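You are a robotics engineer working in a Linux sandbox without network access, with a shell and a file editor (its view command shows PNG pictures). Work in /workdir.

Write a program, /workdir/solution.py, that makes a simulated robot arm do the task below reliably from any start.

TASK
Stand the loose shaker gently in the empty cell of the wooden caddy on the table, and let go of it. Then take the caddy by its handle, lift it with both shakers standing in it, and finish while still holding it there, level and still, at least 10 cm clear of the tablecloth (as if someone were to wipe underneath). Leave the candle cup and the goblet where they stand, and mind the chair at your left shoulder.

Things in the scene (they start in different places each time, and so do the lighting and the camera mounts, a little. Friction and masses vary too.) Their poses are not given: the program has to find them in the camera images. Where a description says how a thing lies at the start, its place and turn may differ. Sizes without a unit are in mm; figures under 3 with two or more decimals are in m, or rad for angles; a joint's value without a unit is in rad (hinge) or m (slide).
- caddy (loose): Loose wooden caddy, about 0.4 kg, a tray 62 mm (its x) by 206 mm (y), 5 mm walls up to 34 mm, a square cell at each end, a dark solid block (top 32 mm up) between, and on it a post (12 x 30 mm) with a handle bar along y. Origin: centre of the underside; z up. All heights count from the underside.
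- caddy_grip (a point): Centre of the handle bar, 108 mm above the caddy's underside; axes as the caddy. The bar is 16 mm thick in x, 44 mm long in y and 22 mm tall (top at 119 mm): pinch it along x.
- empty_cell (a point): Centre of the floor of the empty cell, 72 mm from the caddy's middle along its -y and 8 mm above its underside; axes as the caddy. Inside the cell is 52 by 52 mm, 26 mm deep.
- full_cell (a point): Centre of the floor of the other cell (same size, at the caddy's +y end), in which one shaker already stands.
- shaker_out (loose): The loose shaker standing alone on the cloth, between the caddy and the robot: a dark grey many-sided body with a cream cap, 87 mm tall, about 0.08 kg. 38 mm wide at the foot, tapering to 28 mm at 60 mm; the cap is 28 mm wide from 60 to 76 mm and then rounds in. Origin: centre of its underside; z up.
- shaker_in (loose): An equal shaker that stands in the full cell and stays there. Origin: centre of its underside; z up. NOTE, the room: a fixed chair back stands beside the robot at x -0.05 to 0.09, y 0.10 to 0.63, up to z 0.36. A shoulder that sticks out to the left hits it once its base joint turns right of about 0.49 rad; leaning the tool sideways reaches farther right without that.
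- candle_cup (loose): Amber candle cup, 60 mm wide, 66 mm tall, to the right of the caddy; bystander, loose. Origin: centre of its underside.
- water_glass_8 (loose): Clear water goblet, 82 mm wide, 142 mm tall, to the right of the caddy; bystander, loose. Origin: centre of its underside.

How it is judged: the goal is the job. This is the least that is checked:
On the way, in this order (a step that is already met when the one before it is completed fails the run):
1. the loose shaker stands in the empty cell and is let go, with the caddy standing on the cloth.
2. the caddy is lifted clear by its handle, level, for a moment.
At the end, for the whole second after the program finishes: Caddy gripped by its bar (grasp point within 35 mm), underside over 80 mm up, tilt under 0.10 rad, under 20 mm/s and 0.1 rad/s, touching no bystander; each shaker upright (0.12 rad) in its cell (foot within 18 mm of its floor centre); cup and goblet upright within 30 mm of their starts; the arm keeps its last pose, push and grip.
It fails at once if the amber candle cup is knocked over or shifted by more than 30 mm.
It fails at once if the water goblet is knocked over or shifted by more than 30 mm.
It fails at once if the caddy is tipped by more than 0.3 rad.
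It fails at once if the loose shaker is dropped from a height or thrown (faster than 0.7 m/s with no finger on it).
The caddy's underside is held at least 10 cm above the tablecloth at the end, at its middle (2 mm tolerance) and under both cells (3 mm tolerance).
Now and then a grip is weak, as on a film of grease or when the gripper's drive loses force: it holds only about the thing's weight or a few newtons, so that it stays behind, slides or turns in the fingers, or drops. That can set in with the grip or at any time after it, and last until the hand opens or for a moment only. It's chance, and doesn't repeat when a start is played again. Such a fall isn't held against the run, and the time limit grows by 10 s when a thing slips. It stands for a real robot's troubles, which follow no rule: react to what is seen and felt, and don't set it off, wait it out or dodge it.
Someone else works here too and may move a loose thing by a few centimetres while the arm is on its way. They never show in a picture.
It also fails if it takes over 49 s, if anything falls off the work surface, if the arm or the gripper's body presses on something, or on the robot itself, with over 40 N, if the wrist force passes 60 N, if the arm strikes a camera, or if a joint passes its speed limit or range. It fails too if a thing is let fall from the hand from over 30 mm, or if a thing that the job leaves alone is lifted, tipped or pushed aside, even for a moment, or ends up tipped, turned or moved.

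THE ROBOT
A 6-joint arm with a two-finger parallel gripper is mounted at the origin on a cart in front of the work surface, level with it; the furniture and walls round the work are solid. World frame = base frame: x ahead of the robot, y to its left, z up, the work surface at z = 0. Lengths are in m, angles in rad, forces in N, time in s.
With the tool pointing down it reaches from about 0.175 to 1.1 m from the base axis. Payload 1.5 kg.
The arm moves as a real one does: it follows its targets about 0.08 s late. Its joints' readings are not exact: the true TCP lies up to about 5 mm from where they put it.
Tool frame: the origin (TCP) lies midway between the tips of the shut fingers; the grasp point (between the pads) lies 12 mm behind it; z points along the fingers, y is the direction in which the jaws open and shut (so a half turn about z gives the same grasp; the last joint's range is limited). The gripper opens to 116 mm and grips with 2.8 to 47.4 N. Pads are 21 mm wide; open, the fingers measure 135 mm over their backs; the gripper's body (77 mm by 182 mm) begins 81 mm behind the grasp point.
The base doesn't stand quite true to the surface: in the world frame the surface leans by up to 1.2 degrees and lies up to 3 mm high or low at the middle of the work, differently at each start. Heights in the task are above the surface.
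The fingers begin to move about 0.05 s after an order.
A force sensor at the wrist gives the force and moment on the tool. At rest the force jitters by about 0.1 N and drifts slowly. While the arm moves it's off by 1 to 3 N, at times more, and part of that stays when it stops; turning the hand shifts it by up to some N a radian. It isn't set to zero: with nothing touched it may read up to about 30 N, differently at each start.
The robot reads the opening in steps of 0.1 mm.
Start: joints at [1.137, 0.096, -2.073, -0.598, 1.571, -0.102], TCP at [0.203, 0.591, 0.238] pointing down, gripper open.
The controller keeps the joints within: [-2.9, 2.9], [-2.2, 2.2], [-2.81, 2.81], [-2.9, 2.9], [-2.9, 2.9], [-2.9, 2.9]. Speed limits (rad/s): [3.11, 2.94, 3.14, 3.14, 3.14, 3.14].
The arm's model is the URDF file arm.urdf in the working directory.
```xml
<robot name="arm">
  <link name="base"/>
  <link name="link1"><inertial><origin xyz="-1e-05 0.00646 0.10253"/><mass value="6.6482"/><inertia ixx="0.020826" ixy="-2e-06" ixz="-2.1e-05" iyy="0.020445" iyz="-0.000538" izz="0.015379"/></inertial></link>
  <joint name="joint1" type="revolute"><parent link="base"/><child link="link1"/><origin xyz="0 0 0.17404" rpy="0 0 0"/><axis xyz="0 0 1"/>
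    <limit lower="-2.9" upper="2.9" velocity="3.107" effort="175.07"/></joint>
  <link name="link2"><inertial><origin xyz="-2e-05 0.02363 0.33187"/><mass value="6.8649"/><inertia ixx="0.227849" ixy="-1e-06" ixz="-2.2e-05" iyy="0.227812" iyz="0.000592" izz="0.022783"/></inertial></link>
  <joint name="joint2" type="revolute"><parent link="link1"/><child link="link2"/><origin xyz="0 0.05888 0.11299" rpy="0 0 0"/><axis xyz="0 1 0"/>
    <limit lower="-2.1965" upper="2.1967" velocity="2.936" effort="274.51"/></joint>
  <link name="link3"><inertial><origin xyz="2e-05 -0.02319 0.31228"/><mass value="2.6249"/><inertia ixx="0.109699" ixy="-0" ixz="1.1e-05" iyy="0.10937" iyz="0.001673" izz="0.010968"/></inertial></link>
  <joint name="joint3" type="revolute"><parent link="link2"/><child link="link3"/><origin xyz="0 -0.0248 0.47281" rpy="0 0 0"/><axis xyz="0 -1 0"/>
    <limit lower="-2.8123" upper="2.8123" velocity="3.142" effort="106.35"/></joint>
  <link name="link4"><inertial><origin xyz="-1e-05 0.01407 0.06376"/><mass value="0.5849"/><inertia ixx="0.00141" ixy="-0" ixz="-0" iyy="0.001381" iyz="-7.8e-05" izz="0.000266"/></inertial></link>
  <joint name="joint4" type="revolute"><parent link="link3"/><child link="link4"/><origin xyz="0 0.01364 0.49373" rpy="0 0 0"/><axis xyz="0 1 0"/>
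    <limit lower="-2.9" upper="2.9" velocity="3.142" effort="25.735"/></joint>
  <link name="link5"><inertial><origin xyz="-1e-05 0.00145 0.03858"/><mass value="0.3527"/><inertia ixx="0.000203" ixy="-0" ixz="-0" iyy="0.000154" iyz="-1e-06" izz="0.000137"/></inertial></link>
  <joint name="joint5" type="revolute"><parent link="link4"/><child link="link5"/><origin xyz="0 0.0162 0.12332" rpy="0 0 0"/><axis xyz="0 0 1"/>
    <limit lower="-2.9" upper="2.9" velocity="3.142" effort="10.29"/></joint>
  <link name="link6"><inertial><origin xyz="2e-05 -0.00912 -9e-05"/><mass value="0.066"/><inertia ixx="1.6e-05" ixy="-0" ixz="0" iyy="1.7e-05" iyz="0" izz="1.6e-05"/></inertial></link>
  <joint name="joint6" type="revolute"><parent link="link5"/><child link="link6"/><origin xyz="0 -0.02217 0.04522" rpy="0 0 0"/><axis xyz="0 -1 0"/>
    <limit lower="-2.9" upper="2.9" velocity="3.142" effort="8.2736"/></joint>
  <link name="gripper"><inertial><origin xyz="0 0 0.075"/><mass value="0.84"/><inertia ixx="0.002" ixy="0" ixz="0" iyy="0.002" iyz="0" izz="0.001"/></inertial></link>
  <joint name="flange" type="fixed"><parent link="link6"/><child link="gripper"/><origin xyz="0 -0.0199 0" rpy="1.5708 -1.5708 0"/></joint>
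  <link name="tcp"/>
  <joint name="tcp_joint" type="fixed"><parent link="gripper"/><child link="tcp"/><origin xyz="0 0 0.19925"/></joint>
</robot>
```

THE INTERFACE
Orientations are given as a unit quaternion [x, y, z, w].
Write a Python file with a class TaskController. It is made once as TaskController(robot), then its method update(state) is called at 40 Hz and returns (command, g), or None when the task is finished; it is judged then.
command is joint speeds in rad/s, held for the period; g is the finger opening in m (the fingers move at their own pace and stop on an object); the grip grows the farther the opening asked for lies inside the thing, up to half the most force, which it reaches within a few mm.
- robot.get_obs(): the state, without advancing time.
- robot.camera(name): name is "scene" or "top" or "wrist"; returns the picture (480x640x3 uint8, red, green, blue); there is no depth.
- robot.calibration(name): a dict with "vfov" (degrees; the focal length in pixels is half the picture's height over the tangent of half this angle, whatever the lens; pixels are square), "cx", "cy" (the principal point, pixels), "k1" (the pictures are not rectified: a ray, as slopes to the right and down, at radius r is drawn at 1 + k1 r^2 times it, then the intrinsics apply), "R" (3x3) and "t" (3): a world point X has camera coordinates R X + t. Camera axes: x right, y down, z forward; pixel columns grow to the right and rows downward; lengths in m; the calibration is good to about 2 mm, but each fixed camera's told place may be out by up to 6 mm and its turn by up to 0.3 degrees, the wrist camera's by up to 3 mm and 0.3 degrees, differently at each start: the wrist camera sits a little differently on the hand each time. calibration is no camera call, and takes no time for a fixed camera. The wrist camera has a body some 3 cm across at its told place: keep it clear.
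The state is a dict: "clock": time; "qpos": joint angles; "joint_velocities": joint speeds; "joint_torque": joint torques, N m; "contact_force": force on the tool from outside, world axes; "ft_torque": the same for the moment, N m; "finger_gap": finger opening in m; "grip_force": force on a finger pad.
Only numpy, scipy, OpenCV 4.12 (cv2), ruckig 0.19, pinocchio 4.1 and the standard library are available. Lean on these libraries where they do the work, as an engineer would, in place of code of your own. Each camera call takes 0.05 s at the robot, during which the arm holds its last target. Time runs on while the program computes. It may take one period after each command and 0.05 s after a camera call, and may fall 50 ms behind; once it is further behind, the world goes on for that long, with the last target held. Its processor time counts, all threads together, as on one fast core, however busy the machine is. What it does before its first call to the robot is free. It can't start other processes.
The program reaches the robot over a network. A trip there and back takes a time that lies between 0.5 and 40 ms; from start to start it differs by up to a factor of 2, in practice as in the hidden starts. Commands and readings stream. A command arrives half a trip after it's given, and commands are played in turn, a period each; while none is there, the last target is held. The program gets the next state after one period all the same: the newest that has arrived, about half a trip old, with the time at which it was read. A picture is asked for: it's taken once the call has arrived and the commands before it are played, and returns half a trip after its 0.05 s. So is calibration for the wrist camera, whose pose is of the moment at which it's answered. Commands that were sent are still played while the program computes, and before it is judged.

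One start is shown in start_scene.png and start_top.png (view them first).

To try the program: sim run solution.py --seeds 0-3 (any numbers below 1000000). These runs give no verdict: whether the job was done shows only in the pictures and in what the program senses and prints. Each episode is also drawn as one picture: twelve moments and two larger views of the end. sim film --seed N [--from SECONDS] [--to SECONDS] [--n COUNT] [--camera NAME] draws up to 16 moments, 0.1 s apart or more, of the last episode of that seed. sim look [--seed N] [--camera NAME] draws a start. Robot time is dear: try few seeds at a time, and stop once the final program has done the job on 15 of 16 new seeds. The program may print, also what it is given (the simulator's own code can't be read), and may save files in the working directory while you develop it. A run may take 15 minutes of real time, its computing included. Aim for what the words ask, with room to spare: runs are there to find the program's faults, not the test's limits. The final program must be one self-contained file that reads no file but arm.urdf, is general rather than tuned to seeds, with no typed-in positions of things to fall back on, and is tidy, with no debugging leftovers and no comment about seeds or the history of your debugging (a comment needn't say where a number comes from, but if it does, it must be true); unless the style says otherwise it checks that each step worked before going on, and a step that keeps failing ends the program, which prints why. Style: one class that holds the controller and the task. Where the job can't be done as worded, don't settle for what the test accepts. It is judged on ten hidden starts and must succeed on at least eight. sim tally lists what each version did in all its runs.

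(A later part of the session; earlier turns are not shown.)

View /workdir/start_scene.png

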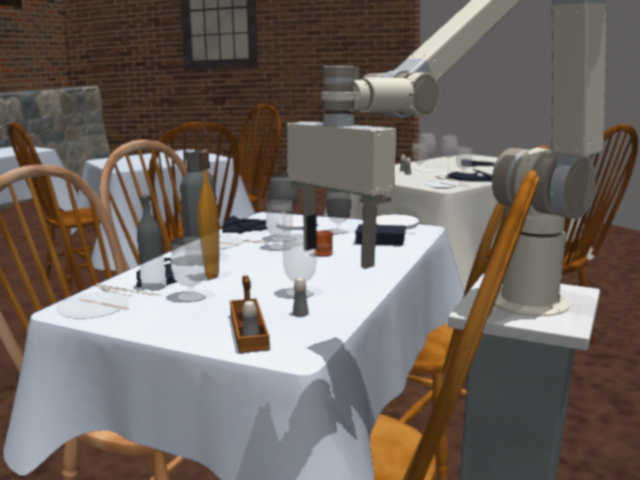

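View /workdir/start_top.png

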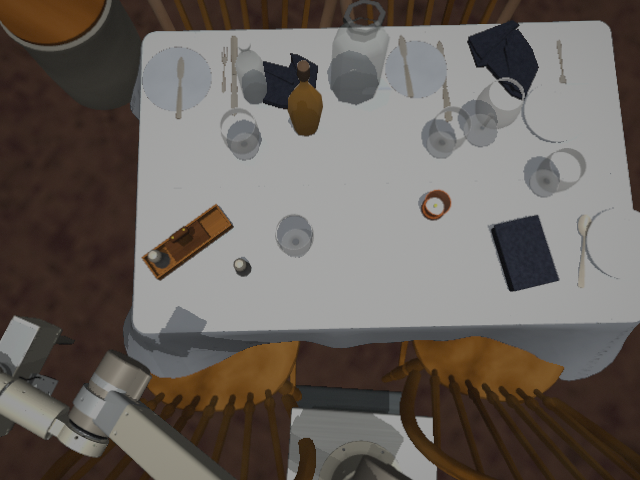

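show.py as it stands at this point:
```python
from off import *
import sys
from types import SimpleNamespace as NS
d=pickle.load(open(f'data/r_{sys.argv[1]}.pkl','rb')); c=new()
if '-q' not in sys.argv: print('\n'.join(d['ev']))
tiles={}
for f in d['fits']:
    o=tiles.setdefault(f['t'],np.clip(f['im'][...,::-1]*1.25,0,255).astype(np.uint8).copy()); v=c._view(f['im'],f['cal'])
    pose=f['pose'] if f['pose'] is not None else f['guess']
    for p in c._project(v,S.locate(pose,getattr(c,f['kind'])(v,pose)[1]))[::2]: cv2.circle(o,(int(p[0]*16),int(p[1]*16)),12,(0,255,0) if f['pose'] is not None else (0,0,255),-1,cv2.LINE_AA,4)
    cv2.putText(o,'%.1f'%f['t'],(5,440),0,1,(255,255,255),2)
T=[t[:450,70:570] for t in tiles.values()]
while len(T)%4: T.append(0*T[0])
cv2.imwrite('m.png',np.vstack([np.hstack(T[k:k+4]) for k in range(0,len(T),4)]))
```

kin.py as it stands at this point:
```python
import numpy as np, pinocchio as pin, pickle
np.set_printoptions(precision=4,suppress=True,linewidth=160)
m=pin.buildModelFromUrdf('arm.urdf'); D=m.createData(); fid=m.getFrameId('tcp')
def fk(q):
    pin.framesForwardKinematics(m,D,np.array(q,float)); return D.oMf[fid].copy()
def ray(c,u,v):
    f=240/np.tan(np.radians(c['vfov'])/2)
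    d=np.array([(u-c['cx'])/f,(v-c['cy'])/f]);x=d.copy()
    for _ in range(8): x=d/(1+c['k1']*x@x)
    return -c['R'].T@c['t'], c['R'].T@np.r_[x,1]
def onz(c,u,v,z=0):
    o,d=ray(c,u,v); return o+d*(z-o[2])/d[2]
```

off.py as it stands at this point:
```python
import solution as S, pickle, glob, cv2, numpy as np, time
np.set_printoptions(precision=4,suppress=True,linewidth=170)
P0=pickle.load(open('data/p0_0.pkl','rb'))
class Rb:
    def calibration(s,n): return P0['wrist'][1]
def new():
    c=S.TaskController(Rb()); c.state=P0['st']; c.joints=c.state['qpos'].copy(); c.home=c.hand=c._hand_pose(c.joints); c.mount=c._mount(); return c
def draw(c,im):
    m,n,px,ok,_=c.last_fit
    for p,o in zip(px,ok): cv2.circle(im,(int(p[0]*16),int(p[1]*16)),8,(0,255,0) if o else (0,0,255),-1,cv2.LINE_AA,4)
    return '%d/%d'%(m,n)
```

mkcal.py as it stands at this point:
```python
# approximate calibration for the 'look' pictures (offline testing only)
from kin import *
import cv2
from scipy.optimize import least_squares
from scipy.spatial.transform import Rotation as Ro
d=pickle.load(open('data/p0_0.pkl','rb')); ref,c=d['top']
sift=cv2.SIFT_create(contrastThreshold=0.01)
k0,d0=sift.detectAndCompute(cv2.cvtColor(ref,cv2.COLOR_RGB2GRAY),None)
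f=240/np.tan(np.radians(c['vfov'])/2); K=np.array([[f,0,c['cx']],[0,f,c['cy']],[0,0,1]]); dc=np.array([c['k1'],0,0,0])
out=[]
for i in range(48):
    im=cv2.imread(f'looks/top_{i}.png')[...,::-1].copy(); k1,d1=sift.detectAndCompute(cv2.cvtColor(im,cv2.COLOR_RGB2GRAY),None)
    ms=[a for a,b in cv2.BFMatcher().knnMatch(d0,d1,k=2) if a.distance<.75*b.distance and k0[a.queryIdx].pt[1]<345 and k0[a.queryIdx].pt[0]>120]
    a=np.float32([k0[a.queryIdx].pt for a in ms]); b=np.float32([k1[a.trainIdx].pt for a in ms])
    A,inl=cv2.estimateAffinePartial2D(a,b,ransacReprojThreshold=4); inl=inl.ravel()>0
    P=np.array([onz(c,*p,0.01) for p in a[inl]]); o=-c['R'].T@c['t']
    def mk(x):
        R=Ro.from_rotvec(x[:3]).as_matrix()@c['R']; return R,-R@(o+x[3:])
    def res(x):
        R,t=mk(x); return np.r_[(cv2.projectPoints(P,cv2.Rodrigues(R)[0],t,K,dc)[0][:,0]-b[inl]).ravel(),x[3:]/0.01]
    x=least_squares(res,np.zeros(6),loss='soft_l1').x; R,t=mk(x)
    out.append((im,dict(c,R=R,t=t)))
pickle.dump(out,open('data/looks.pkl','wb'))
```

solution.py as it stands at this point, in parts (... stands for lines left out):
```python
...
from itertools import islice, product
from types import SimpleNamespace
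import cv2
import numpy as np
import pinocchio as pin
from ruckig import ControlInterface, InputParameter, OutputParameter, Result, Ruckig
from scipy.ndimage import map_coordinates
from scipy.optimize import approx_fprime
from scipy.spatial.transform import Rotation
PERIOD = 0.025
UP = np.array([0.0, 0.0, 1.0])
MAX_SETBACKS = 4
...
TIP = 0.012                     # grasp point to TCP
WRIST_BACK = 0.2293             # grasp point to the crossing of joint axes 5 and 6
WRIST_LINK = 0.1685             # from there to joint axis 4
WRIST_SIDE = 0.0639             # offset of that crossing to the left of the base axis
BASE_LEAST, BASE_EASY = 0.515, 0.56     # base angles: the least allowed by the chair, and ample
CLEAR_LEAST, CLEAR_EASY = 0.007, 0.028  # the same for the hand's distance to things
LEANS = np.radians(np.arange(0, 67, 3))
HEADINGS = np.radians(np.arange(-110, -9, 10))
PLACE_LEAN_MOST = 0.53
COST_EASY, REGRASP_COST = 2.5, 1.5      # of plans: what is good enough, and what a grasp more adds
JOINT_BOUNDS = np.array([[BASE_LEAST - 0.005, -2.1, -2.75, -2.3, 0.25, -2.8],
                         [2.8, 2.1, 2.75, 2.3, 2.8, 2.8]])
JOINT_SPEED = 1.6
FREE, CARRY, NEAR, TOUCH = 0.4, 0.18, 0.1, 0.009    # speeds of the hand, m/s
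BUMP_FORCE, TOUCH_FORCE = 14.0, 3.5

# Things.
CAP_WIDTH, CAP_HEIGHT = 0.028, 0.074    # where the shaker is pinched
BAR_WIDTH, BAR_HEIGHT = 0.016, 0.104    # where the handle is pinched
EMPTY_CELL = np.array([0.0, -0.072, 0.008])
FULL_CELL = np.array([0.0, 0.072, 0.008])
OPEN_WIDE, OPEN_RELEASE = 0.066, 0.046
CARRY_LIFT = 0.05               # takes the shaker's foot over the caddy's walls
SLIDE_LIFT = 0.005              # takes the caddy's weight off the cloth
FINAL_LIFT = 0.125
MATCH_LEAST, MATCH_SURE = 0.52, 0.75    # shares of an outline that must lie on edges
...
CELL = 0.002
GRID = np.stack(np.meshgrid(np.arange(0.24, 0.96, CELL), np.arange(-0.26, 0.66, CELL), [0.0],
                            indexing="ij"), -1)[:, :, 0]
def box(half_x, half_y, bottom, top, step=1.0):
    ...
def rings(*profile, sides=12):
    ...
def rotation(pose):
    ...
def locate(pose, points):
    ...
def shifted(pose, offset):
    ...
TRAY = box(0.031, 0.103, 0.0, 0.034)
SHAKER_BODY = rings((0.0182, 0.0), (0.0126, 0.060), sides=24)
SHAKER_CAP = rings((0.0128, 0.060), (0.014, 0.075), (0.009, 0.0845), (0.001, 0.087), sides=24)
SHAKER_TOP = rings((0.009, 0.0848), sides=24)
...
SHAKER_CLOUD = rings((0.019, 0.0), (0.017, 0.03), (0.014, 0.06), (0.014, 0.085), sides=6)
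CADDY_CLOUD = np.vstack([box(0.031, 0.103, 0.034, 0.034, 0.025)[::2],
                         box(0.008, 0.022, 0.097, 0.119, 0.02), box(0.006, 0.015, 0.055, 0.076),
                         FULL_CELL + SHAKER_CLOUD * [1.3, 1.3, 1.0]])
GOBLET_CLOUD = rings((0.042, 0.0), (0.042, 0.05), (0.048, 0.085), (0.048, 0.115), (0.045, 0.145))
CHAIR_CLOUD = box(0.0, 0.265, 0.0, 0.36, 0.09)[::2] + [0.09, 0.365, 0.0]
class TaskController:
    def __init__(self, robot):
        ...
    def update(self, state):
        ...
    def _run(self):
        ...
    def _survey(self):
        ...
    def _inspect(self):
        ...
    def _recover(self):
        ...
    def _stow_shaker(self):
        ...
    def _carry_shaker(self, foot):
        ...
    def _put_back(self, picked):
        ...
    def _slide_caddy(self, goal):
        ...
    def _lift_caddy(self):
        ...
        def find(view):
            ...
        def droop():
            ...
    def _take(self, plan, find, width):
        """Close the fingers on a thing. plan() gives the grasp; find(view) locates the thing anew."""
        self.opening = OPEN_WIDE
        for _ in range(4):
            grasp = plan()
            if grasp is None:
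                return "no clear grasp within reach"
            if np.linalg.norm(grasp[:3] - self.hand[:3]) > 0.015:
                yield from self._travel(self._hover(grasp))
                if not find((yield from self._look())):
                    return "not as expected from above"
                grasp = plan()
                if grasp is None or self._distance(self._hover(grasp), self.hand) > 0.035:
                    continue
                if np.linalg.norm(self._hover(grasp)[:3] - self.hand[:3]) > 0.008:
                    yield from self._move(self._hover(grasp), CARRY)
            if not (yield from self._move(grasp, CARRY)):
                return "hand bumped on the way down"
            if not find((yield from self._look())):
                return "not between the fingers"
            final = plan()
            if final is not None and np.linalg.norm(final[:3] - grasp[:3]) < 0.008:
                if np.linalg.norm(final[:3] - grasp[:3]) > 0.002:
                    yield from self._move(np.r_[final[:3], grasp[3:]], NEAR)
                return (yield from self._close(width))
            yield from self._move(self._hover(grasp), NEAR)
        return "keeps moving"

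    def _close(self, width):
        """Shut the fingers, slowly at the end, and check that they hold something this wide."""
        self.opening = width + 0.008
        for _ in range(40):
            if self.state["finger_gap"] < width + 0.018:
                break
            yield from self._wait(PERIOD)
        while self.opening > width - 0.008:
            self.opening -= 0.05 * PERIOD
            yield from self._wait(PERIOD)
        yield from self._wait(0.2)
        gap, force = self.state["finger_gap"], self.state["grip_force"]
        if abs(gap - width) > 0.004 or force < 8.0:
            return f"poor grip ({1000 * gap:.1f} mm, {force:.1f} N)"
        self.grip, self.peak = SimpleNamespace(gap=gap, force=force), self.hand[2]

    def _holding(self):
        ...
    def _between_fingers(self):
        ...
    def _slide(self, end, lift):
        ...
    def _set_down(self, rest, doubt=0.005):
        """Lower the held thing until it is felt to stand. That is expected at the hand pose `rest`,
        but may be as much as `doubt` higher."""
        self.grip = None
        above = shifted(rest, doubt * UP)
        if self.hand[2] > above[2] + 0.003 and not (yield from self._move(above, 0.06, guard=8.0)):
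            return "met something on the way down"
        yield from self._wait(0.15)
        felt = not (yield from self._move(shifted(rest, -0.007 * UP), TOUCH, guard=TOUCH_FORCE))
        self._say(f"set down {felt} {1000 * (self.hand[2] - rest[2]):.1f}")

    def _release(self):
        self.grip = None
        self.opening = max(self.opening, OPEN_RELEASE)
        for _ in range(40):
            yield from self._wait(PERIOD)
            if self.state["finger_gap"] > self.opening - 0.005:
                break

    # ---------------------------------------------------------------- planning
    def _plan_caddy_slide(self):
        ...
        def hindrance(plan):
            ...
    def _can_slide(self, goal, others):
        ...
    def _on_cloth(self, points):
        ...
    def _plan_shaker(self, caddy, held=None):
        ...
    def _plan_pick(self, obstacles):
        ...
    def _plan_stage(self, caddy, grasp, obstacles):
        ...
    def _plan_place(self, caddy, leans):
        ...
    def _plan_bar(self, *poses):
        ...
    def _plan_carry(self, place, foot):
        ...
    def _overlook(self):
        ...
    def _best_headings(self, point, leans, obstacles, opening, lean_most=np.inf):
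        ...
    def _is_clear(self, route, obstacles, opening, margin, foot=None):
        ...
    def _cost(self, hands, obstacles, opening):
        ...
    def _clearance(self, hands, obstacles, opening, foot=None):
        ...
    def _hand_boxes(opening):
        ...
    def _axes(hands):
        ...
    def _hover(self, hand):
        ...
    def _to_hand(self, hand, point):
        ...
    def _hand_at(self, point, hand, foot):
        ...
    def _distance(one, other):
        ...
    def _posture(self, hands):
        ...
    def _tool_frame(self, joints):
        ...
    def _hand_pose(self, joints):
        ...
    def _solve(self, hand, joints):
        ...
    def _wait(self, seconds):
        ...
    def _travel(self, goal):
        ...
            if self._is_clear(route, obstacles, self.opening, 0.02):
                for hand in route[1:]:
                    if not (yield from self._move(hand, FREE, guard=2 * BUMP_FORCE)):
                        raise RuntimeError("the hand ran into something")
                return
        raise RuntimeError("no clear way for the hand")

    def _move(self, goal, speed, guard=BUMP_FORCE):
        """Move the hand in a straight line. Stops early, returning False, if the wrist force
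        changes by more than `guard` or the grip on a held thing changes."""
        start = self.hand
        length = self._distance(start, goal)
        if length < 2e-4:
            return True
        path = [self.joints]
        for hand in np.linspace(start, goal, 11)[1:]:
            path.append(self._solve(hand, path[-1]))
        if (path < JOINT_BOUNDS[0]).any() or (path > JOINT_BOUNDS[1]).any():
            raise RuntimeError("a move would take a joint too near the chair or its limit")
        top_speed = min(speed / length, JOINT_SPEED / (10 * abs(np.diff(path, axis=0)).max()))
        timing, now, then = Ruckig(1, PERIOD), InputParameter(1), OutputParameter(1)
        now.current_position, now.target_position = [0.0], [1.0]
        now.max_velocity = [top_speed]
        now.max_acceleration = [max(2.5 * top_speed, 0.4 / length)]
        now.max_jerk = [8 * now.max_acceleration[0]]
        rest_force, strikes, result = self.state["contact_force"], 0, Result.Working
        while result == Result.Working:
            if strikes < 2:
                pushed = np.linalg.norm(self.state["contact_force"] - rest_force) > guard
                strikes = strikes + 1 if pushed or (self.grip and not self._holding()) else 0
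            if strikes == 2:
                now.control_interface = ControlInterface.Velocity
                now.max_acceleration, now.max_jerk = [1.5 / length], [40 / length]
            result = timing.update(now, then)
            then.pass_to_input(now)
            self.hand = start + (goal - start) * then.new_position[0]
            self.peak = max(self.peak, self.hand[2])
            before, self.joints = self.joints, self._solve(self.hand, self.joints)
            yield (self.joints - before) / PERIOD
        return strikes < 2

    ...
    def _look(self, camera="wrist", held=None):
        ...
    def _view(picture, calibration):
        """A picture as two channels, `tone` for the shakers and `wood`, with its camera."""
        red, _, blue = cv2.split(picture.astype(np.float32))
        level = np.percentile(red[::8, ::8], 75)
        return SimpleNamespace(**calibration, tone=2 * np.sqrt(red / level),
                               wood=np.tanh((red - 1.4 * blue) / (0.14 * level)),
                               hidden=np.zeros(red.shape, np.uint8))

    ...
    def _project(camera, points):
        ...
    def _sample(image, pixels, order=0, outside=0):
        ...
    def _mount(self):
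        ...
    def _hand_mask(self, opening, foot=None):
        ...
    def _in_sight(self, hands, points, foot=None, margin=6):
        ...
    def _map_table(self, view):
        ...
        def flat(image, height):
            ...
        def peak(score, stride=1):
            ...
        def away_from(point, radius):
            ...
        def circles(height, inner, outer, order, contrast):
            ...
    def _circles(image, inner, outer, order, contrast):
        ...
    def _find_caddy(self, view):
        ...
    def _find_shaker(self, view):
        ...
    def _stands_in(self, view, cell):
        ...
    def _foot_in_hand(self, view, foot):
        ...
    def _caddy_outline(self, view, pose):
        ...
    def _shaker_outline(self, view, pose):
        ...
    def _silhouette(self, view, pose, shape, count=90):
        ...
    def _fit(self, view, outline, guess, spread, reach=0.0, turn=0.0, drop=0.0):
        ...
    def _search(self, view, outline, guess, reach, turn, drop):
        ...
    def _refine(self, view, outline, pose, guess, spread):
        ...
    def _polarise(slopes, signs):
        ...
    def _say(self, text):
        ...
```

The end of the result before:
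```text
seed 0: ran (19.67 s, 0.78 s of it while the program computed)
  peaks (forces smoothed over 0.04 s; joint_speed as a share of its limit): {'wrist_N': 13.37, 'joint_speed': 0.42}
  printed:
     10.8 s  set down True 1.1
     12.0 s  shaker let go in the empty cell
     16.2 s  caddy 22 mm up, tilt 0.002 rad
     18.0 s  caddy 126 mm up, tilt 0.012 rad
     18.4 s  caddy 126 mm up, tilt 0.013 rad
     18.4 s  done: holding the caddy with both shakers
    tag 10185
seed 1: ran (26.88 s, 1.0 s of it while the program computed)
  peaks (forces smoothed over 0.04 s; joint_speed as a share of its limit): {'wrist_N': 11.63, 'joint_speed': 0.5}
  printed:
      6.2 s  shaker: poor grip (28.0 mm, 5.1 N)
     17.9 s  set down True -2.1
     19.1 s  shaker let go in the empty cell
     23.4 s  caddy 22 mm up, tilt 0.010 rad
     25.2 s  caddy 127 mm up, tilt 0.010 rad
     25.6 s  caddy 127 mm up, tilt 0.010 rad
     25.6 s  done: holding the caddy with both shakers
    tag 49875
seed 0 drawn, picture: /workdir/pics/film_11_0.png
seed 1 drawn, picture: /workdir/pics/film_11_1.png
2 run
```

```bash
cd /workdir; python3 show.py 49875; python3 show.py 10185; cat > trace.py <<'E'
from kin import *
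import sys
d=pickle.load(open(f'data/r_{sys.argv[1]}.pkl','rb')); a,b=map(float,sys.argv[2:4]); k=int(sys.argv[4]) if len(sys.argv)>4 else 1
L=[l for l in d['log'] if a<=l[0]['clock']<=b]
for st,h,g in L[::k]:
    T=fk(st['qpos']); p=T.translation-.012*T.rotation[:,2]
    print('%.2f'%st['clock'],'z %.1f'%(1000*h[2]),((p-h[:3])*1000).round(1),(st['contact_force']-L[0][0]['contact_force']).round(1),'g %.1f gap %.1f F %.1f'%(g*1000,st['finger_gap']*1000,st['grip_force']))
E
python3 trace.py 10185 9.8 11.4 2;  python3 trace.py 49875 5.3 6.5 2;
```

View /workdir/m.png

View /workdir/pics/film_11_0.png

```text
0.05 map True [0.512  0.392  0.     0.7928 0.     0.    ] [0.452 0.238 0.    0.    0.    0.   ]
0.05 move 2.14s [ 0.452  0.36   0.22  -1.4    0.   ] True
2.55 fit _caddy_outline [0.96] d=[ 2.6  2.  -4.9 -8.3  0.   0. ]
2.55 fit _shaker_outline [0.95] d=[5.3 0.5 0.2 0.  0.  0. ]
2.55 move 1.12s [ 0.4505  0.2503  0.1261 -1.0472  0.4712] True
4.03 fit _shaker_outline [0.9] d=[-2.6 -0.9  0.5  0.   0.   0. ]
4.03 move 0.95s [ 0.4547  0.2375  0.0696 -1.0472  0.4712] True
5.33 fit _shaker_outline [0.84] d=[ 0.9 -0.2  0.5  0.   0.   0. ]
6.16 SAY shaker: poor grip (28.0 mm, 5.1 N)
6.36 move 0.88s [ 0.4547  0.2375  0.1196 -1.0472  0.4712] True
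7.23 move 1.05s [ 0.4851  0.3906  0.22   -1.      0.    ] True
8.63 fit _caddy_outline [0.97] d=[-2.  -0.3 -0.4  3.   0.   0. ]
8.63 fit _shaker_outline [0.86] d=[0.2 0.5 0.  0.  0.  0. ]
8.63 move 1.16s [ 0.449   0.2496  0.1255 -1.0472  0.4712] True
10.15 fit _shaker_outline [0.91] d=[-0.3 -0.1  0.9  0.   0.   0. ]
10.15 move 0.94s [ 0.4555  0.2378  0.0696 -1.0472  0.4712] True
11.44 fit _shaker_outline [0.81] d=[ 0.3 -0.4  0.6  0.   0.   0. ]
12.27 move 0.88s [ 0.4555  0.2378  0.1196 -1.0472  0.4712] True
13.50 fit _shaker_outline [0.84] d=[1.4 0.9 1.1 0.  0.  0. ]
13.50 move 0.97s [ 0.4916  0.3041  0.1179 -1.0472  0.4712] True
14.82 fit _caddy_outline [0.73, 0.73, 0.73, 0.73] d=[ 1.1 -1.7 -2.5 -2.1  0.   0. ]
14.82 fit _shaker_outline [0.82] d=[-0.1  0.1  0.6  0.   0.   0. ]
14.82 move 1.08s [ 0.5629  0.3405  0.1179 -1.0472  0.4712] True
15.91 move 0.95s [ 0.5629  0.3405  0.0777 -1.0472  0.4712] True
17.01 move 0.88s [ 0.5629  0.3405  0.0657 -1.0472  0.4712] False
17.88 SAY set down True -2.1
18.08 move 0.97s [ 0.5561  0.3522  0.1274 -1.0472  0.4712] True
19.06 SAY shaker let go in the empty cell
19.06 move 0.82s [ 0.5125  0.3931  0.1562 -0.7855  0.0524] True
20.24 fit _caddy_outline [0.91] d=[-1.7 -0.1  2.   2.2  0.   0. ]
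20.24 fit _shaker_outline [0.8] d=[1.7 0.8 0.1 0.  0.  0. ]
20.24 move 0.94s [ 0.512   0.3919  0.0983 -0.7832  0.0524] True
21.53 fit _caddy_outline [1.0] d=[0.5 0.1 0.7 0.2 0.  0. ]
21.53 fit _shaker_outline [0.77] d=[1.7 0.8 0.2 0.  0.  0. ]
22.47 move 0.60s [ 0.512   0.3919  0.1183 -0.7832  0.0524] True
23.43 fit _caddy_outline [1.0] d=[ 0.9  1.1  1.9  1.7 10.1  1. ]
23.43 SAY caddy 22 mm up, tilt 0.010 rad
23.43 move 1.45s [ 0.512   0.3919  0.2233 -0.7832  0.0524] True
25.23 fit _caddy_outline [1.0] d=[ 1.   1.   1.7  1.5 10.2  1.1]
25.23 SAY caddy 127 mm up, tilt 0.010 rad
25.58 fit _caddy_outline [1.0] d=[1.1 1.  1.7 1.4 9.9 1.1]
25.58 SAY caddy 127 mm up, tilt 0.010 rad
25.58 SAY done: holding the caddy with both shakers
0.05 map True [0.532  0.412  0.     0.1528 0.     0.    ] [0.452 0.348 0.    0.    0.    0.   ]
0.05 move 1.79s [ 0.432  0.365  0.22  -0.6    0.   ] True
2.20 fit _caddy_outline [0.9] d=[-14.8   2.7  -1.7 -11.4   0.    0. ]
2.20 fit _shaker_outline [0.77] d=[-11.3   4.6   0.1   0.    0.    0. ]
2.20 move 1.04s [ 0.4368  0.3593  0.1314 -1.0472  0.2618] True
3.59 fit _shaker_outline [0.7, 0.39, 0.27, 0.26] d=[0.8 0.2 0.5 0.  0.  0. ]
3.59 move 0.97s [ 0.4415  0.3528  0.0727 -1.0472  0.2618] True
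4.92 fit _shaker_outline [0.8] d=[ 0.  -0.6  0.9  0.   0.   0. ]
5.76 move 0.88s [ 0.4415  0.3528  0.1227 -1.0472  0.2618] True
6.98 fit _shaker_outline [0.84] d=[-0.8 -0.6  0.6  0.   0.   0. ]
6.98 move 0.78s [ 0.4485  0.3461  0.1212 -1.3963  0.2618] True
8.12 fit _caddy_outline [1.0] d=[ 3.   1.  -0.8  0.4  0.   0. ]
8.12 fit _shaker_outline [0.72, 0.72, 0.67, 0.72] d=[-0.1 -0.2  0.6  0.   0.   0. ]
8.12 move 1.08s [ 0.5316  0.3455  0.1212 -1.3963  0.2618] True
9.20 move 0.93s [ 0.5316  0.3455  0.0828 -1.3963  0.2618] True
10.28 move 0.53s [ 0.5316  0.3455  0.0708 -1.3963  0.2618] False
10.80 SAY set down True 1.1
11.00 move 0.97s [ 0.5302  0.3531  0.1378 -1.3963  0.2618] True
11.97 SAY shaker let go in the empty cell
11.97 move 0.72s [ 0.5202  0.4157  0.1615 -1.429   0.    ] True
13.05 fit _caddy_outline [0.91] d=[-0.8 -0.2  2.7  1.1  0.   0. ]
13.05 fit _shaker_outline [0.72, 0.21, 0.29, 0.23] d=[ 3.4  2.1 -0.1  0.   0.   0. ]
13.05 move 0.92s [ 0.5194  0.4154  0.1042 -1.4279  0.    ] True
14.33 fit _caddy_outline [1.0] d=[-0.2 -0.2  1.   0.5  0.   0. ]
14.33 fit _shaker_outline [0.84] d=[ 3.6  1.9 -0.2  0.   0.   0. ]
15.27 move 0.60s [ 0.5194  0.4154  0.1242 -1.4279  0.    ] True
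16.22 fit _caddy_outline [1.0] d=[ 0.1 -0.1  1.7  1.  -1.7 -0.1]
16.22 SAY caddy 22 mm up, tilt 0.002 rad
16.22 move 1.45s [ 0.5194  0.4154  0.2292 -1.4279  0.    ] True
18.02 fit _caddy_outline [1.0] d=[  0.4  -0.2   0.9   0.7 -12.    0.2]
18.02 SAY caddy 126 mm up, tilt 0.012 rad
18.38 fit _caddy_outline [1.0] d=[  0.4  -0.2   0.8   0.9 -13.    0.2]
18.38 SAY caddy 126 mm up, tilt 0.013 rad
18.38 SAY done: holding the caddy with both shakers
9.80 z 91.9 [2.3 1.  7.6] [0. 0. 0.] g 19.7 gap 27.4 F 23.7
9.85 z 89.0 [1.7 0.6 7.1] [-0.  -0.1  0.3] g 19.7 gap 27.4 F 23.7
9.90 z 86.3 [1.3 0.4 6.5] [-0.7  0.2 -0.6] g 19.7 gap 27.4 F 23.7
9.95 z 84.2 [1.1 0.2 5.4] [-0.2  0.2 -0.6] g 19.7 gap 27.4 F 23.7
10.00 z 83.2 [0.9 0.1 3.6] [ 0.   0.5 -0.8] g 19.7 gap 27.4 F 23.7
10.05 z 82.8 [ 0.6 -0.   1.6] [-0.1  0.5 -0.8] g 19.7 gap 27.4 F 23.7
10.10 z 82.8 [ 0.5 -0.2  0.2] [ 0.3 -0.  -0.5] g 19.7 gap 27.4 F 23.7
10.15 z 82.8 [ 0.4 -0.2 -0.2] [ 0.2  0.2 -0.6] g 19.7 gap 27.4 F 23.7
10.20 z 82.8 [ 0.5 -0.1 -0.1] [ 0.2  0.1 -0.1] g 19.7 gap 27.4 F 23.7
10.25 z 82.8 [ 0.6 -0.1 -0.1] [ 0.  -0.   0.1] g 19.7 gap 27.4 F 23.7
10.30 z 82.7 [ 0.6 -0.1 -0. ] [ 0.2 -0.1 -0. ] g 19.7 gap 27.4 F 23.7
10.35 z 82.4 [ 0.6 -0.1  0.3] [ 0.2 -0.1 -0.2] g 19.7 gap 27.4 F 23.7
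10.40 z 81.9 [ 0.6 -0.1  0.7] [ 0.2 -0.  -0.2] g 19.7 gap 27.4 F 23.7
10.45 z 81.5 [ 0.7 -0.   1.3] [-0.   0.2 -0.5] g 19.7 gap 27.4 F 23.7
10.50 z 81.0 [1.  0.2 1.9] [ 0.2 -0.1  0.1] g 19.7 gap 27.4 F 23.7
10.55 z 80.6 [1.2 0.3 2.5] [ 0.3 -0.  -0.2] g 19.7 gap 27.4 F 23.7
10.60 z 80.1 [1.3 0.4 2.9] [ 0.3 -0.1  0. ] g 19.7 gap 27.4 F 23.7
10.65 z 79.7 [1.3 0.4 3. ] [ 0.4 -0.3  0.1] g 19.7 gap 27.4 F 23.7
10.70 z 79.2 [1.3 0.4 2.8] [ 0.5 -0.4  1.5] g 19.7 gap 27.4 F 23.7
10.75 z 78.9 [1.7 0.5 2.9] [-2.2 -1.3 10.2] g 19.7 gap 27.4 F 23.7
10.80 z 78.9 [2.1 0.6 2.9] [-3.2 -1.8 13.6] g 46.0 gap 27.4 F 23.7
10.85 z 78.9 [2.2 0.7 2.9] [-3.2 -1.6 14.3] g 46.0 gap 27.4 F 23.7
10.90 z 78.9 [2.  0.6 2.4] [-0.2 -0.2 -0.1] g 46.0 gap 30.2 F 0.0
10.95 z 78.9 [1.7 0.4 1.9] [ 0.3 -0.4 -0. ] g 46.0 gap 35.4 F 0.0
11.00 z 78.9 [1.4 0.3 1.4] [ 0.2 -0.3 -0.2] g 46.0 gap 41.4 F 0.0
11.05 z 79.1 [1.3 0.2 0.9] [ 0.4 -0.1  0.2] g 46.0 gap 44.4 F 0.0
11.10 z 79.9 [1.3 0.  0. ] [ 0.1 -0.3  0.1] g 46.0 gap 45.5 F 0.0
11.15 z 81.6 [ 1.3 -0.2 -1.7] [-0.  -0.1  0.1] g 46.0 gap 45.8 F 0.0
11.20 z 84.3 [ 1.3 -0.6 -4.5] [0.1 0.2 0.4] g 46.0 gap 45.9 F 0.0
11.25 z 88.1 [ 0.6 -1.6 -8.6] [ 0.1  0.  -0.1] g 46.0 gap 46.0 F 0.0
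11.30 z 92.6 [ -0.4  -2.8 -12.4] [-0.5 -0.7 -0.2] g 46.0 gap 46.0 F 0.0
11.35 z 97.4 [ -1.1  -3.9 -14.6] [-0.3 -0.5 -0.3] g 46.0 gap 46.0 F 0.0
11.40 z 102.4 [ -1.7  -4.5 -15.3] [ 0.3 -0.7 -0.6] g 46.0 gap 46.0 F 0.0
5.41 z 69.6 [0.3 0.3 0.4] [0. 0. 0.] g 36.0 gap 66.1 F 0.0
5.46 z 69.6 [0.4 0.3 0.4] [0.1 0.1 0.1] g 36.0 gap 65.1 F 0.0
5.51 z 69.6 [0.4 0.3 0.4] [0.1 0.1 0.1] g 36.0 gap 60.7 F 0.0
5.56 z 69.6 [0.4 0.2 0.4] [0.2 0.1 0.1] g 36.0 gap 54.9 F 0.0
5.61 z 69.6 [0.4 0.2 0.4] [0.  0.1 0.2] g 36.0 gap 48.6 F 0.0
5.66 z 69.6 [0.4 0.2 0.4] [0.  0.1 0.2] g 33.5 gap 42.2 F 0.0
5.71 z 69.6 [0.4 0.2 0.5] [0.  0.1 0. ] g 31.0 gap 37.7 F 0.0
5.76 z 69.6 [0.4 0.2 0.5] [-0.1  0.2  0. ] g 28.5 gap 34.4 F 0.0
5.81 z 69.6 [0.4 0.2 0.5] [-0.1  0.1  0.1] g 26.0 gap 31.7 F 0.0
5.86 z 69.6 [0.4 0.2 0.5] [-0.1  0.   0.3] g 23.5 gap 29.1 F 0.1
5.91 z 69.6 [0.4 0.2 0.5] [-0.2  0.   0.3] g 21.0 gap 27.5 F 23.7
5.96 z 69.6 [0.4 0.2 0.5] [-0.2  0.   0.4] g 19.7 gap 27.5 F 23.7
6.01 z 69.6 [0.4 0.2 0.5] [-0.2  0.1  0.3] g 19.7 gap 27.5 F 23.7
6.06 z 69.6 [0.4 0.2 0.5] [-0.2 -0.1  0.3] g 19.7 gap 27.5 F 23.7
6.11 z 69.6 [0.4 0.2 0.4] [-0.2  0.1  0.2] g 19.7 gap 28.0 F 6.3
6.16 z 69.6 [0.4 0.2 0.5] [0.  0.  0.2] g 46.0 gap 28.0 F 5.1
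6.21 z 69.6 [0.4 0.2 0.4] [-0.1  0.1  0.3] g 46.0 gap 28.0 F 4.9
6.26 z 69.6 [0.4 0.2 0.5] [-0.2  0.2  0. ] g 46.0 gap 30.8 F 0.0
6.31 z 69.6 [0.4 0.2 0.5] [0.1 0.1 0.2] g 46.0 gap 36.2 F 0.0
6.36 z 69.6 [0.4 0.2 0.4] [0.  0.2 0.1] g 46.0 gap 41.9 F 0.0
6.41 z 69.8 [0.4 0.2 0.2] [-0.1  0.1  0.1] g 46.0 gap 44.6 F 0.0
6.46 z 70.6 [ 0.4  0.2 -0.6] [-0.2  0.2  0.2] g 46.0 gap 45.5 F 0.0
```

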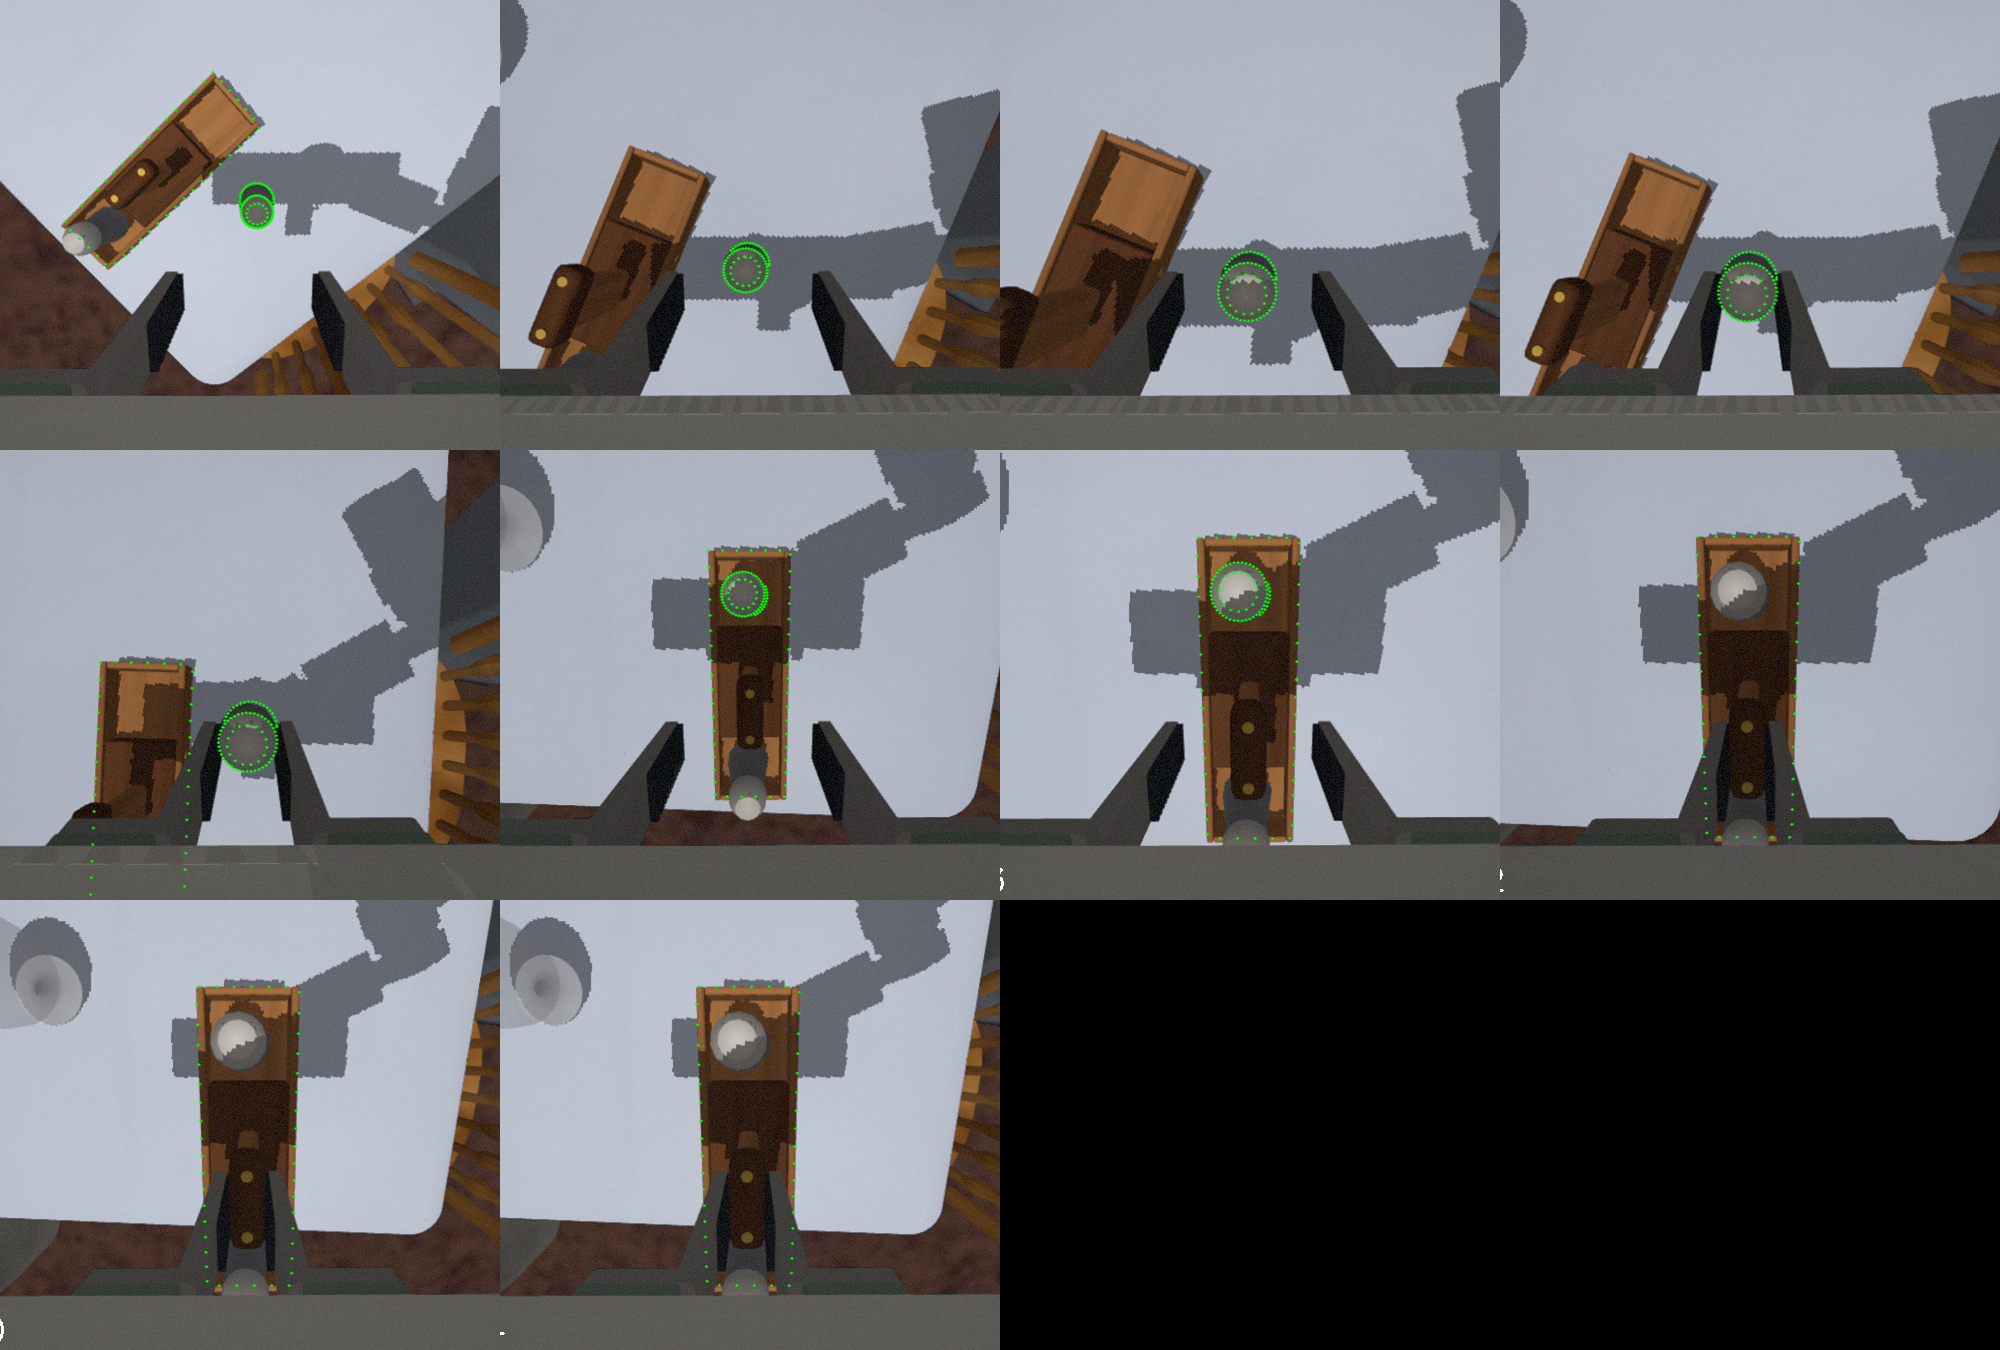

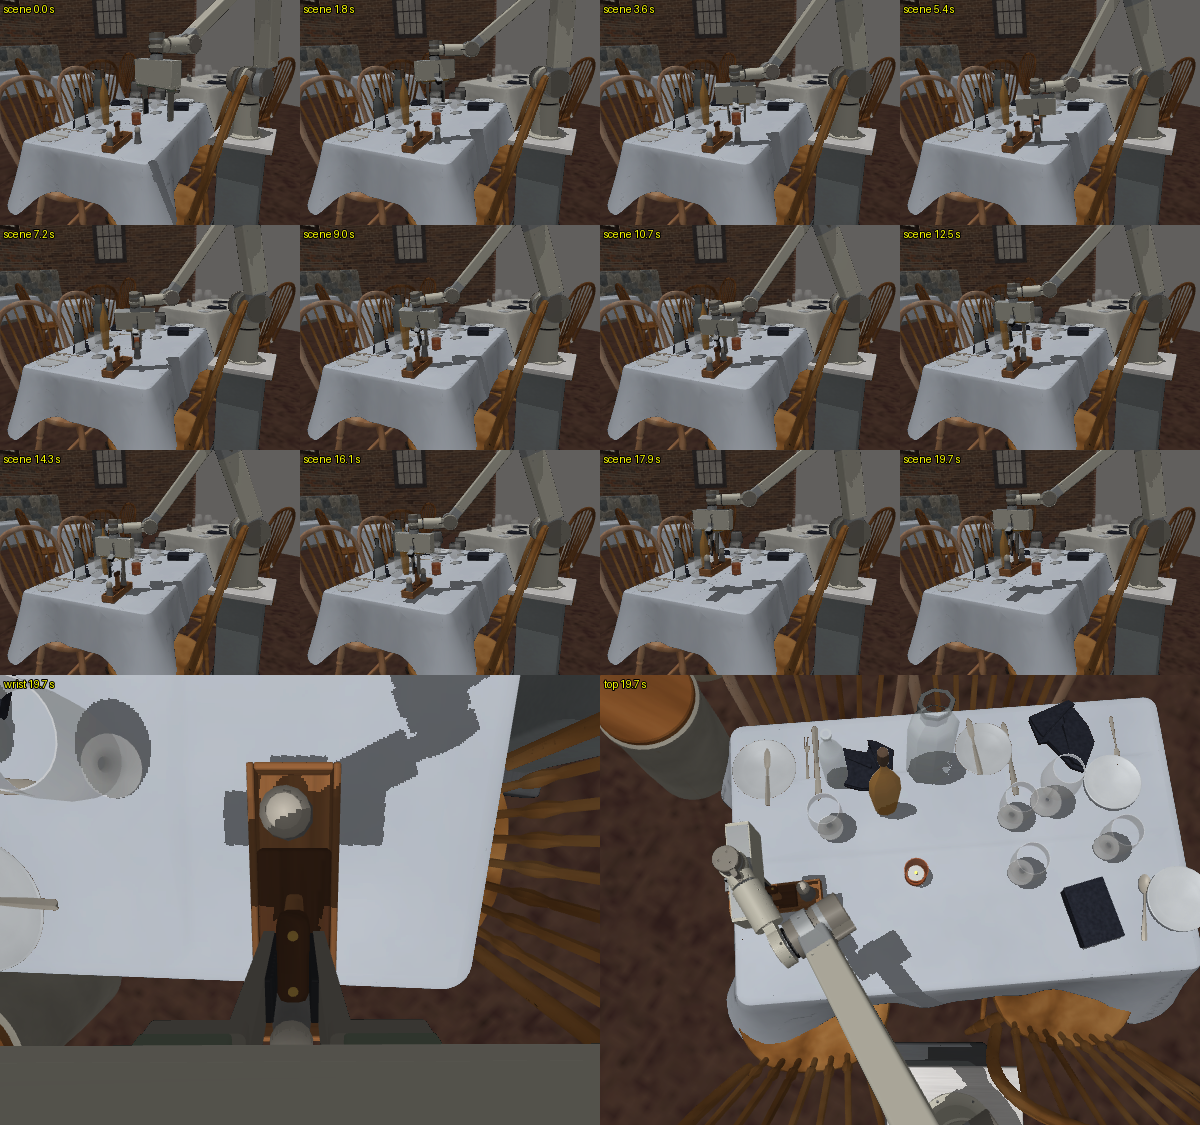

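```bash
cd /workdir; export OMP_NUM_THREADS=1 OPENBLAS_NUM_THREADS=1; python3 - <<'E'
s=open('solution.py').read()
s=s.replace('''        return SimpleNamespace(**calibration, tone=2 * np.sqrt(red / level),
                               wood=np.tanh((red - 1.4 * blue) / (0.14 * level)),
                               hidden=np.zeros(red.shape, np.uint8))''','''        wood = np.tanh((red - 1.4 * blue) / (0.14 * level))
        tone = 2 * np.sqrt(red / level)
        tone += np.clip(1.5 * wood, 0, 1) * (2.8 - tone)    # wood, however dark, counts as bright
        return SimpleNamespace(**calibration, tone=tone, wood=wood, hidden=np.zeros(red.shape, np.uint8))''')
s=s.replace('''                return (yield from self._close(width))
            yield from self._move(self._hover(grasp), NEAR)
        return "keeps moving"
''','''                if (yield from self._close(width)):
                    return None
                yield from self._release(OPEN_WIDE)
            else:
                yield from self._move(self._hover(grasp), NEAR)
        return "keeps moving or cannot be gripped"
''').replace('''            return f"poor grip ({1000 * gap:.1f} mm, {force:.1f} N)"
        self.grip, self.peak = SimpleNamespace(gap=gap, force=force), self.hand[2]
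''','''            self._say(f"poor grip ({1000 * gap:.1f} mm, {force:.1f} N)")
            return False
        self.grip, self.peak = SimpleNamespace(gap=gap, force=force), self.hand[2]
        return True
''').replace('''    def _release(self):
        self.grip = None
        self.opening = max(self.opening, OPEN_RELEASE)
''','''    def _release(self, opening=OPEN_RELEASE):
        self.grip = None
        self.opening = max(self.opening, opening)
''').replace('''        yield from self._wait(0.15)
        felt = not (yield from self._move(shifted(rest, -0.007 * UP), TOUCH, guard=TOUCH_FORCE))
        self._say(f"set down {felt} {1000 * (self.hand[2] - rest[2]):.1f}")
''','''        yield from self._wait(0.15)
        free = self.state["contact_force"][2]
        for _ in range(3):
            if (yield from self._move(shifted(rest, -0.009 * UP), TOUCH, guard=TOUCH_FORCE, patience=1)):
                break
            yield from self._wait(0.1)
            if self.state["contact_force"][2] - free > 0.7 * TOUCH_FORCE:
                break
        self._say(f"set down {self.state['contact_force'][2] - free:.1f} N {1000 * (self.hand[2] - rest[2]):.1f}")
''').replace("def _move(self, goal, speed, guard=BUMP_FORCE):","def _move(self, goal, speed, guard=BUMP_FORCE, patience=2):")
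s=s.replace("if strikes < 2:","if strikes < patience:").replace("if strikes == 2:","if strikes == patience:").replace("return strikes < 2","return strikes < patience")
s=s.replace("0.4, 0.18, 0.1, 0.009 ","0.4, 0.18, 0.1, 0.008 ").replace("14.0, 3.5","14.0, 2.0")
open('solution.py','w').write(s)
E
cat > refit.py <<'E'
from off import *
import sys
c=new()
for t in sys.argv[1:]:
  d=pickle.load(open(f'data/r_{t}.pkl','rb')); out=[]
  for f in d['fits']:
    v=c._view(f['im'],f['cal']); v.hidden=np.unpackbits(f['hidden']).reshape(480,640); c.last_fit=(0,1)
    r=c._fit(v,getattr(c,f['kind']),f['guess'],*f['a'],**f['k'])
    out.append('%s%.2f>%.2f%s'%(f['kind'][1],max(f['shares']),c.last_fit[0]/c.last_fit[1],'' if r is not None and f['pose'] is not None and np.linalg.norm((r-f['pose'])[:3])<.001 else '!'))
  print(t,*out)
E
python3 refit.py 10185 49875; python3 -c "
from off import *
L=pickle.load(open('data/looks.pkl','rb'))
o=[]
for im,cal in L:
    c=new(); c._map_table(c._view(im,cal)); o.append((round(float(c.last_score),2),len(c.bystanders)))
print(o)"; for s in 2 31 43 36; do sim run dbg.py --seeds $s & done; wait
```

```text
10185 c0.90>0.90 s0.77>0.77 s0.70>0.70 s0.80>0.80 s0.84>0.84 c1.00>1.00 s0.72>0.72 c0.91>0.91 s0.72>0.59 c1.00>1.00 s0.84>0.78 c1.00>1.00 c1.00>1.00 c1.00>1.00
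49875 c0.96>0.96 s0.95>0.95 s0.90>0.90 s0.84>0.84 c0.97>0.97 s0.86>0.86 s0.91>0.91 s0.81>0.81 s0.84>0.84 c0.73>1.00 s0.82>0.82 c0.91>0.91 s0.80>0.85 c1.00>1.00 s0.77>0.79 c1.00>1.00 c1.00>1.00 c1.00>1.00
[(0.42, 255), (0.38, 255), (0.46, 255), (0.44, 255), (0.48, 255), (0.48, 255), (0.44, 417), (0.47, 315), (0.46, 252), (0.47, 255), (0.44, 252), (0.45, 252), (0.45, 255), (0.43, 417), (0.47, 255), (0.46, 426), (0.46, 315), (0.44, 417), (0.44, 255), (0.43, 414), (0.32, 489), (0.38, 399), (0.44, 462), (0.48, 258), (0.45, 255), (0.42, 417), (0.45, 417), (0.44, 255), (0.47, 255), (0.43, 255), (0.41, 414), (0.49, 252), (0.45, 252), (0.44, 252), (0.44, 465), (0.39, 390), (0.47, 417), (0.43, 255), (0.44, 414), (0.44, 255), (0.47, 255), (0.43, 270), (0.46, 477), (0.48, 459), (0.43, 255), (0.45, 255), (0.48, 255), (0.48, 315)]
seed 36: ran (26.0 s, 0.88 s of it while the program computed)
  peaks (forces smoothed over 0.04 s; joint_speed as a share of its limit): {'wrist_N': 13.3, 'joint_speed': 0.52}
  printed:
      6.1 s  moving the shaker into easy reach, to take it with less lean
      9.1 s  set down 1.6 N -0.5
     17.0 s  set down 13.6 N 1.5
     18.2 s  shaker let go in the empty cell
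     22.5 s  caddy 21 mm up, tilt 0.006 rad
     24.3 s  caddy 126 mm up, tilt 0.005 rad
     24.7 s  caddy 126 mm up, tilt 0.005 rad
     24.7 s  done: holding the caddy with both shakers
    tag 33850
seed 36 drawn, picture: /workdir/pics/film_12_36.png
1 run
seed 2: ran (45.68 s, 1.27 s of it while the program computed)
  peaks (forces smoothed over 0.04 s; joint_speed as a share of its limit): {'wrist_N': 10.99, 'joint_speed': 0.49}; upsets: ['shaker_out was moved 19 mm at 3.1 s']
  printed:
      2.4 s  moving the caddy over, to get its cell into easy reach
      8.9 s  set down 14.8 N -0.3
     14.9 s  moving the shaker into easy reach, to take it with less lean
     18.1 s  set down 7.8 N -1.7
     20.9 s  poor grip (27.8 mm, 5.6 N)
     28.0 s  set down 9.0 N -0.9
     29.2 s  shaker let go in the empty cell
     33.5 s  caddy 2 mm up, tilt 0.022 rad
     33.9 s  caddy 1 mm up, tilt 0.023 rad
     35.5 s  set down 0.1 N -9.0
     35.5 s  caddy: grip failed on lifting
     42.2 s  caddy 22 mm up, tilt 0.017 rad
     44.0 s  caddy 126 mm up, tilt 0.015 rad
     44.3 s  caddy 126 mm up, tilt 0.016 rad
     44.3 s  done: holding the caddy with both shakers
    tag 63353
seed 43: stopped at 49.00 s: out of time (49.0 s, 1.44 s of it while the program computed)
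  peaks (forces smoothed over 0.04 s; joint_speed as a share of its limit): {'wrist_N': 9.95, 'joint_speed': 0.51}
  printed:
      2.6 s  moving the caddy over, to get its cell into easy reach
      9.1 s  set down 6.5 N -2.7
     15.4 s  moving the shaker into easy reach, to take it with less lean
     18.8 s  set down 6.8 N -2.7
     29.9 s  set down 10.5 N -0.5
     29.9 s  shaker: slid on the way
     41.6 s  set down 9.0 N 1.3
     42.7 s  shaker let go in the empty cell
     47.0 s  caddy 22 mm up, tilt 0.011 rad
    tag 24870
     48.9 s  caddy 126 mm up, tilt 0.018 rad
seed 2 drawn, picture: /workdir/pics/film_14_2.png
1 run
seed 43 drawn, picture: /workdir/pics/film_13_43.png
1 run
seed 31: stopped at 59.00 s: out of time (59.0 s, 1.69 s of it while the program computed)
  peaks (forces smoothed over 0.04 s; joint_speed as a share of its limit): {'wrist_N': 20.33, 'joint_speed': 0.44}; upsets: ['shaker_out was moved 18 mm at 1.9 s']
  printed:
      2.4 s  moving the caddy over, to get its cell into easy reach
      9.7 s  set down 7.7 N -3.3
     15.5 s  shaker: not between the fingers
     21.7 s  moving the shaker into easy reach, to take it with less lean
     24.5 s  set down 9.7 N -1.5
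     36.8 s  set down 9.3 N -0.7
     36.8 s  shaker: met something on the way down
    tag 49725
    tag 49725
    tag 49725
     52.5 s  set down 10.6 N -0.9
     52.5 s  shaker: met something on the way down
    tag 49725
    tag 49725
    tag 49725
seed 31 drawn, picture: /workdir/pics/film_15_31.png
1 run
```

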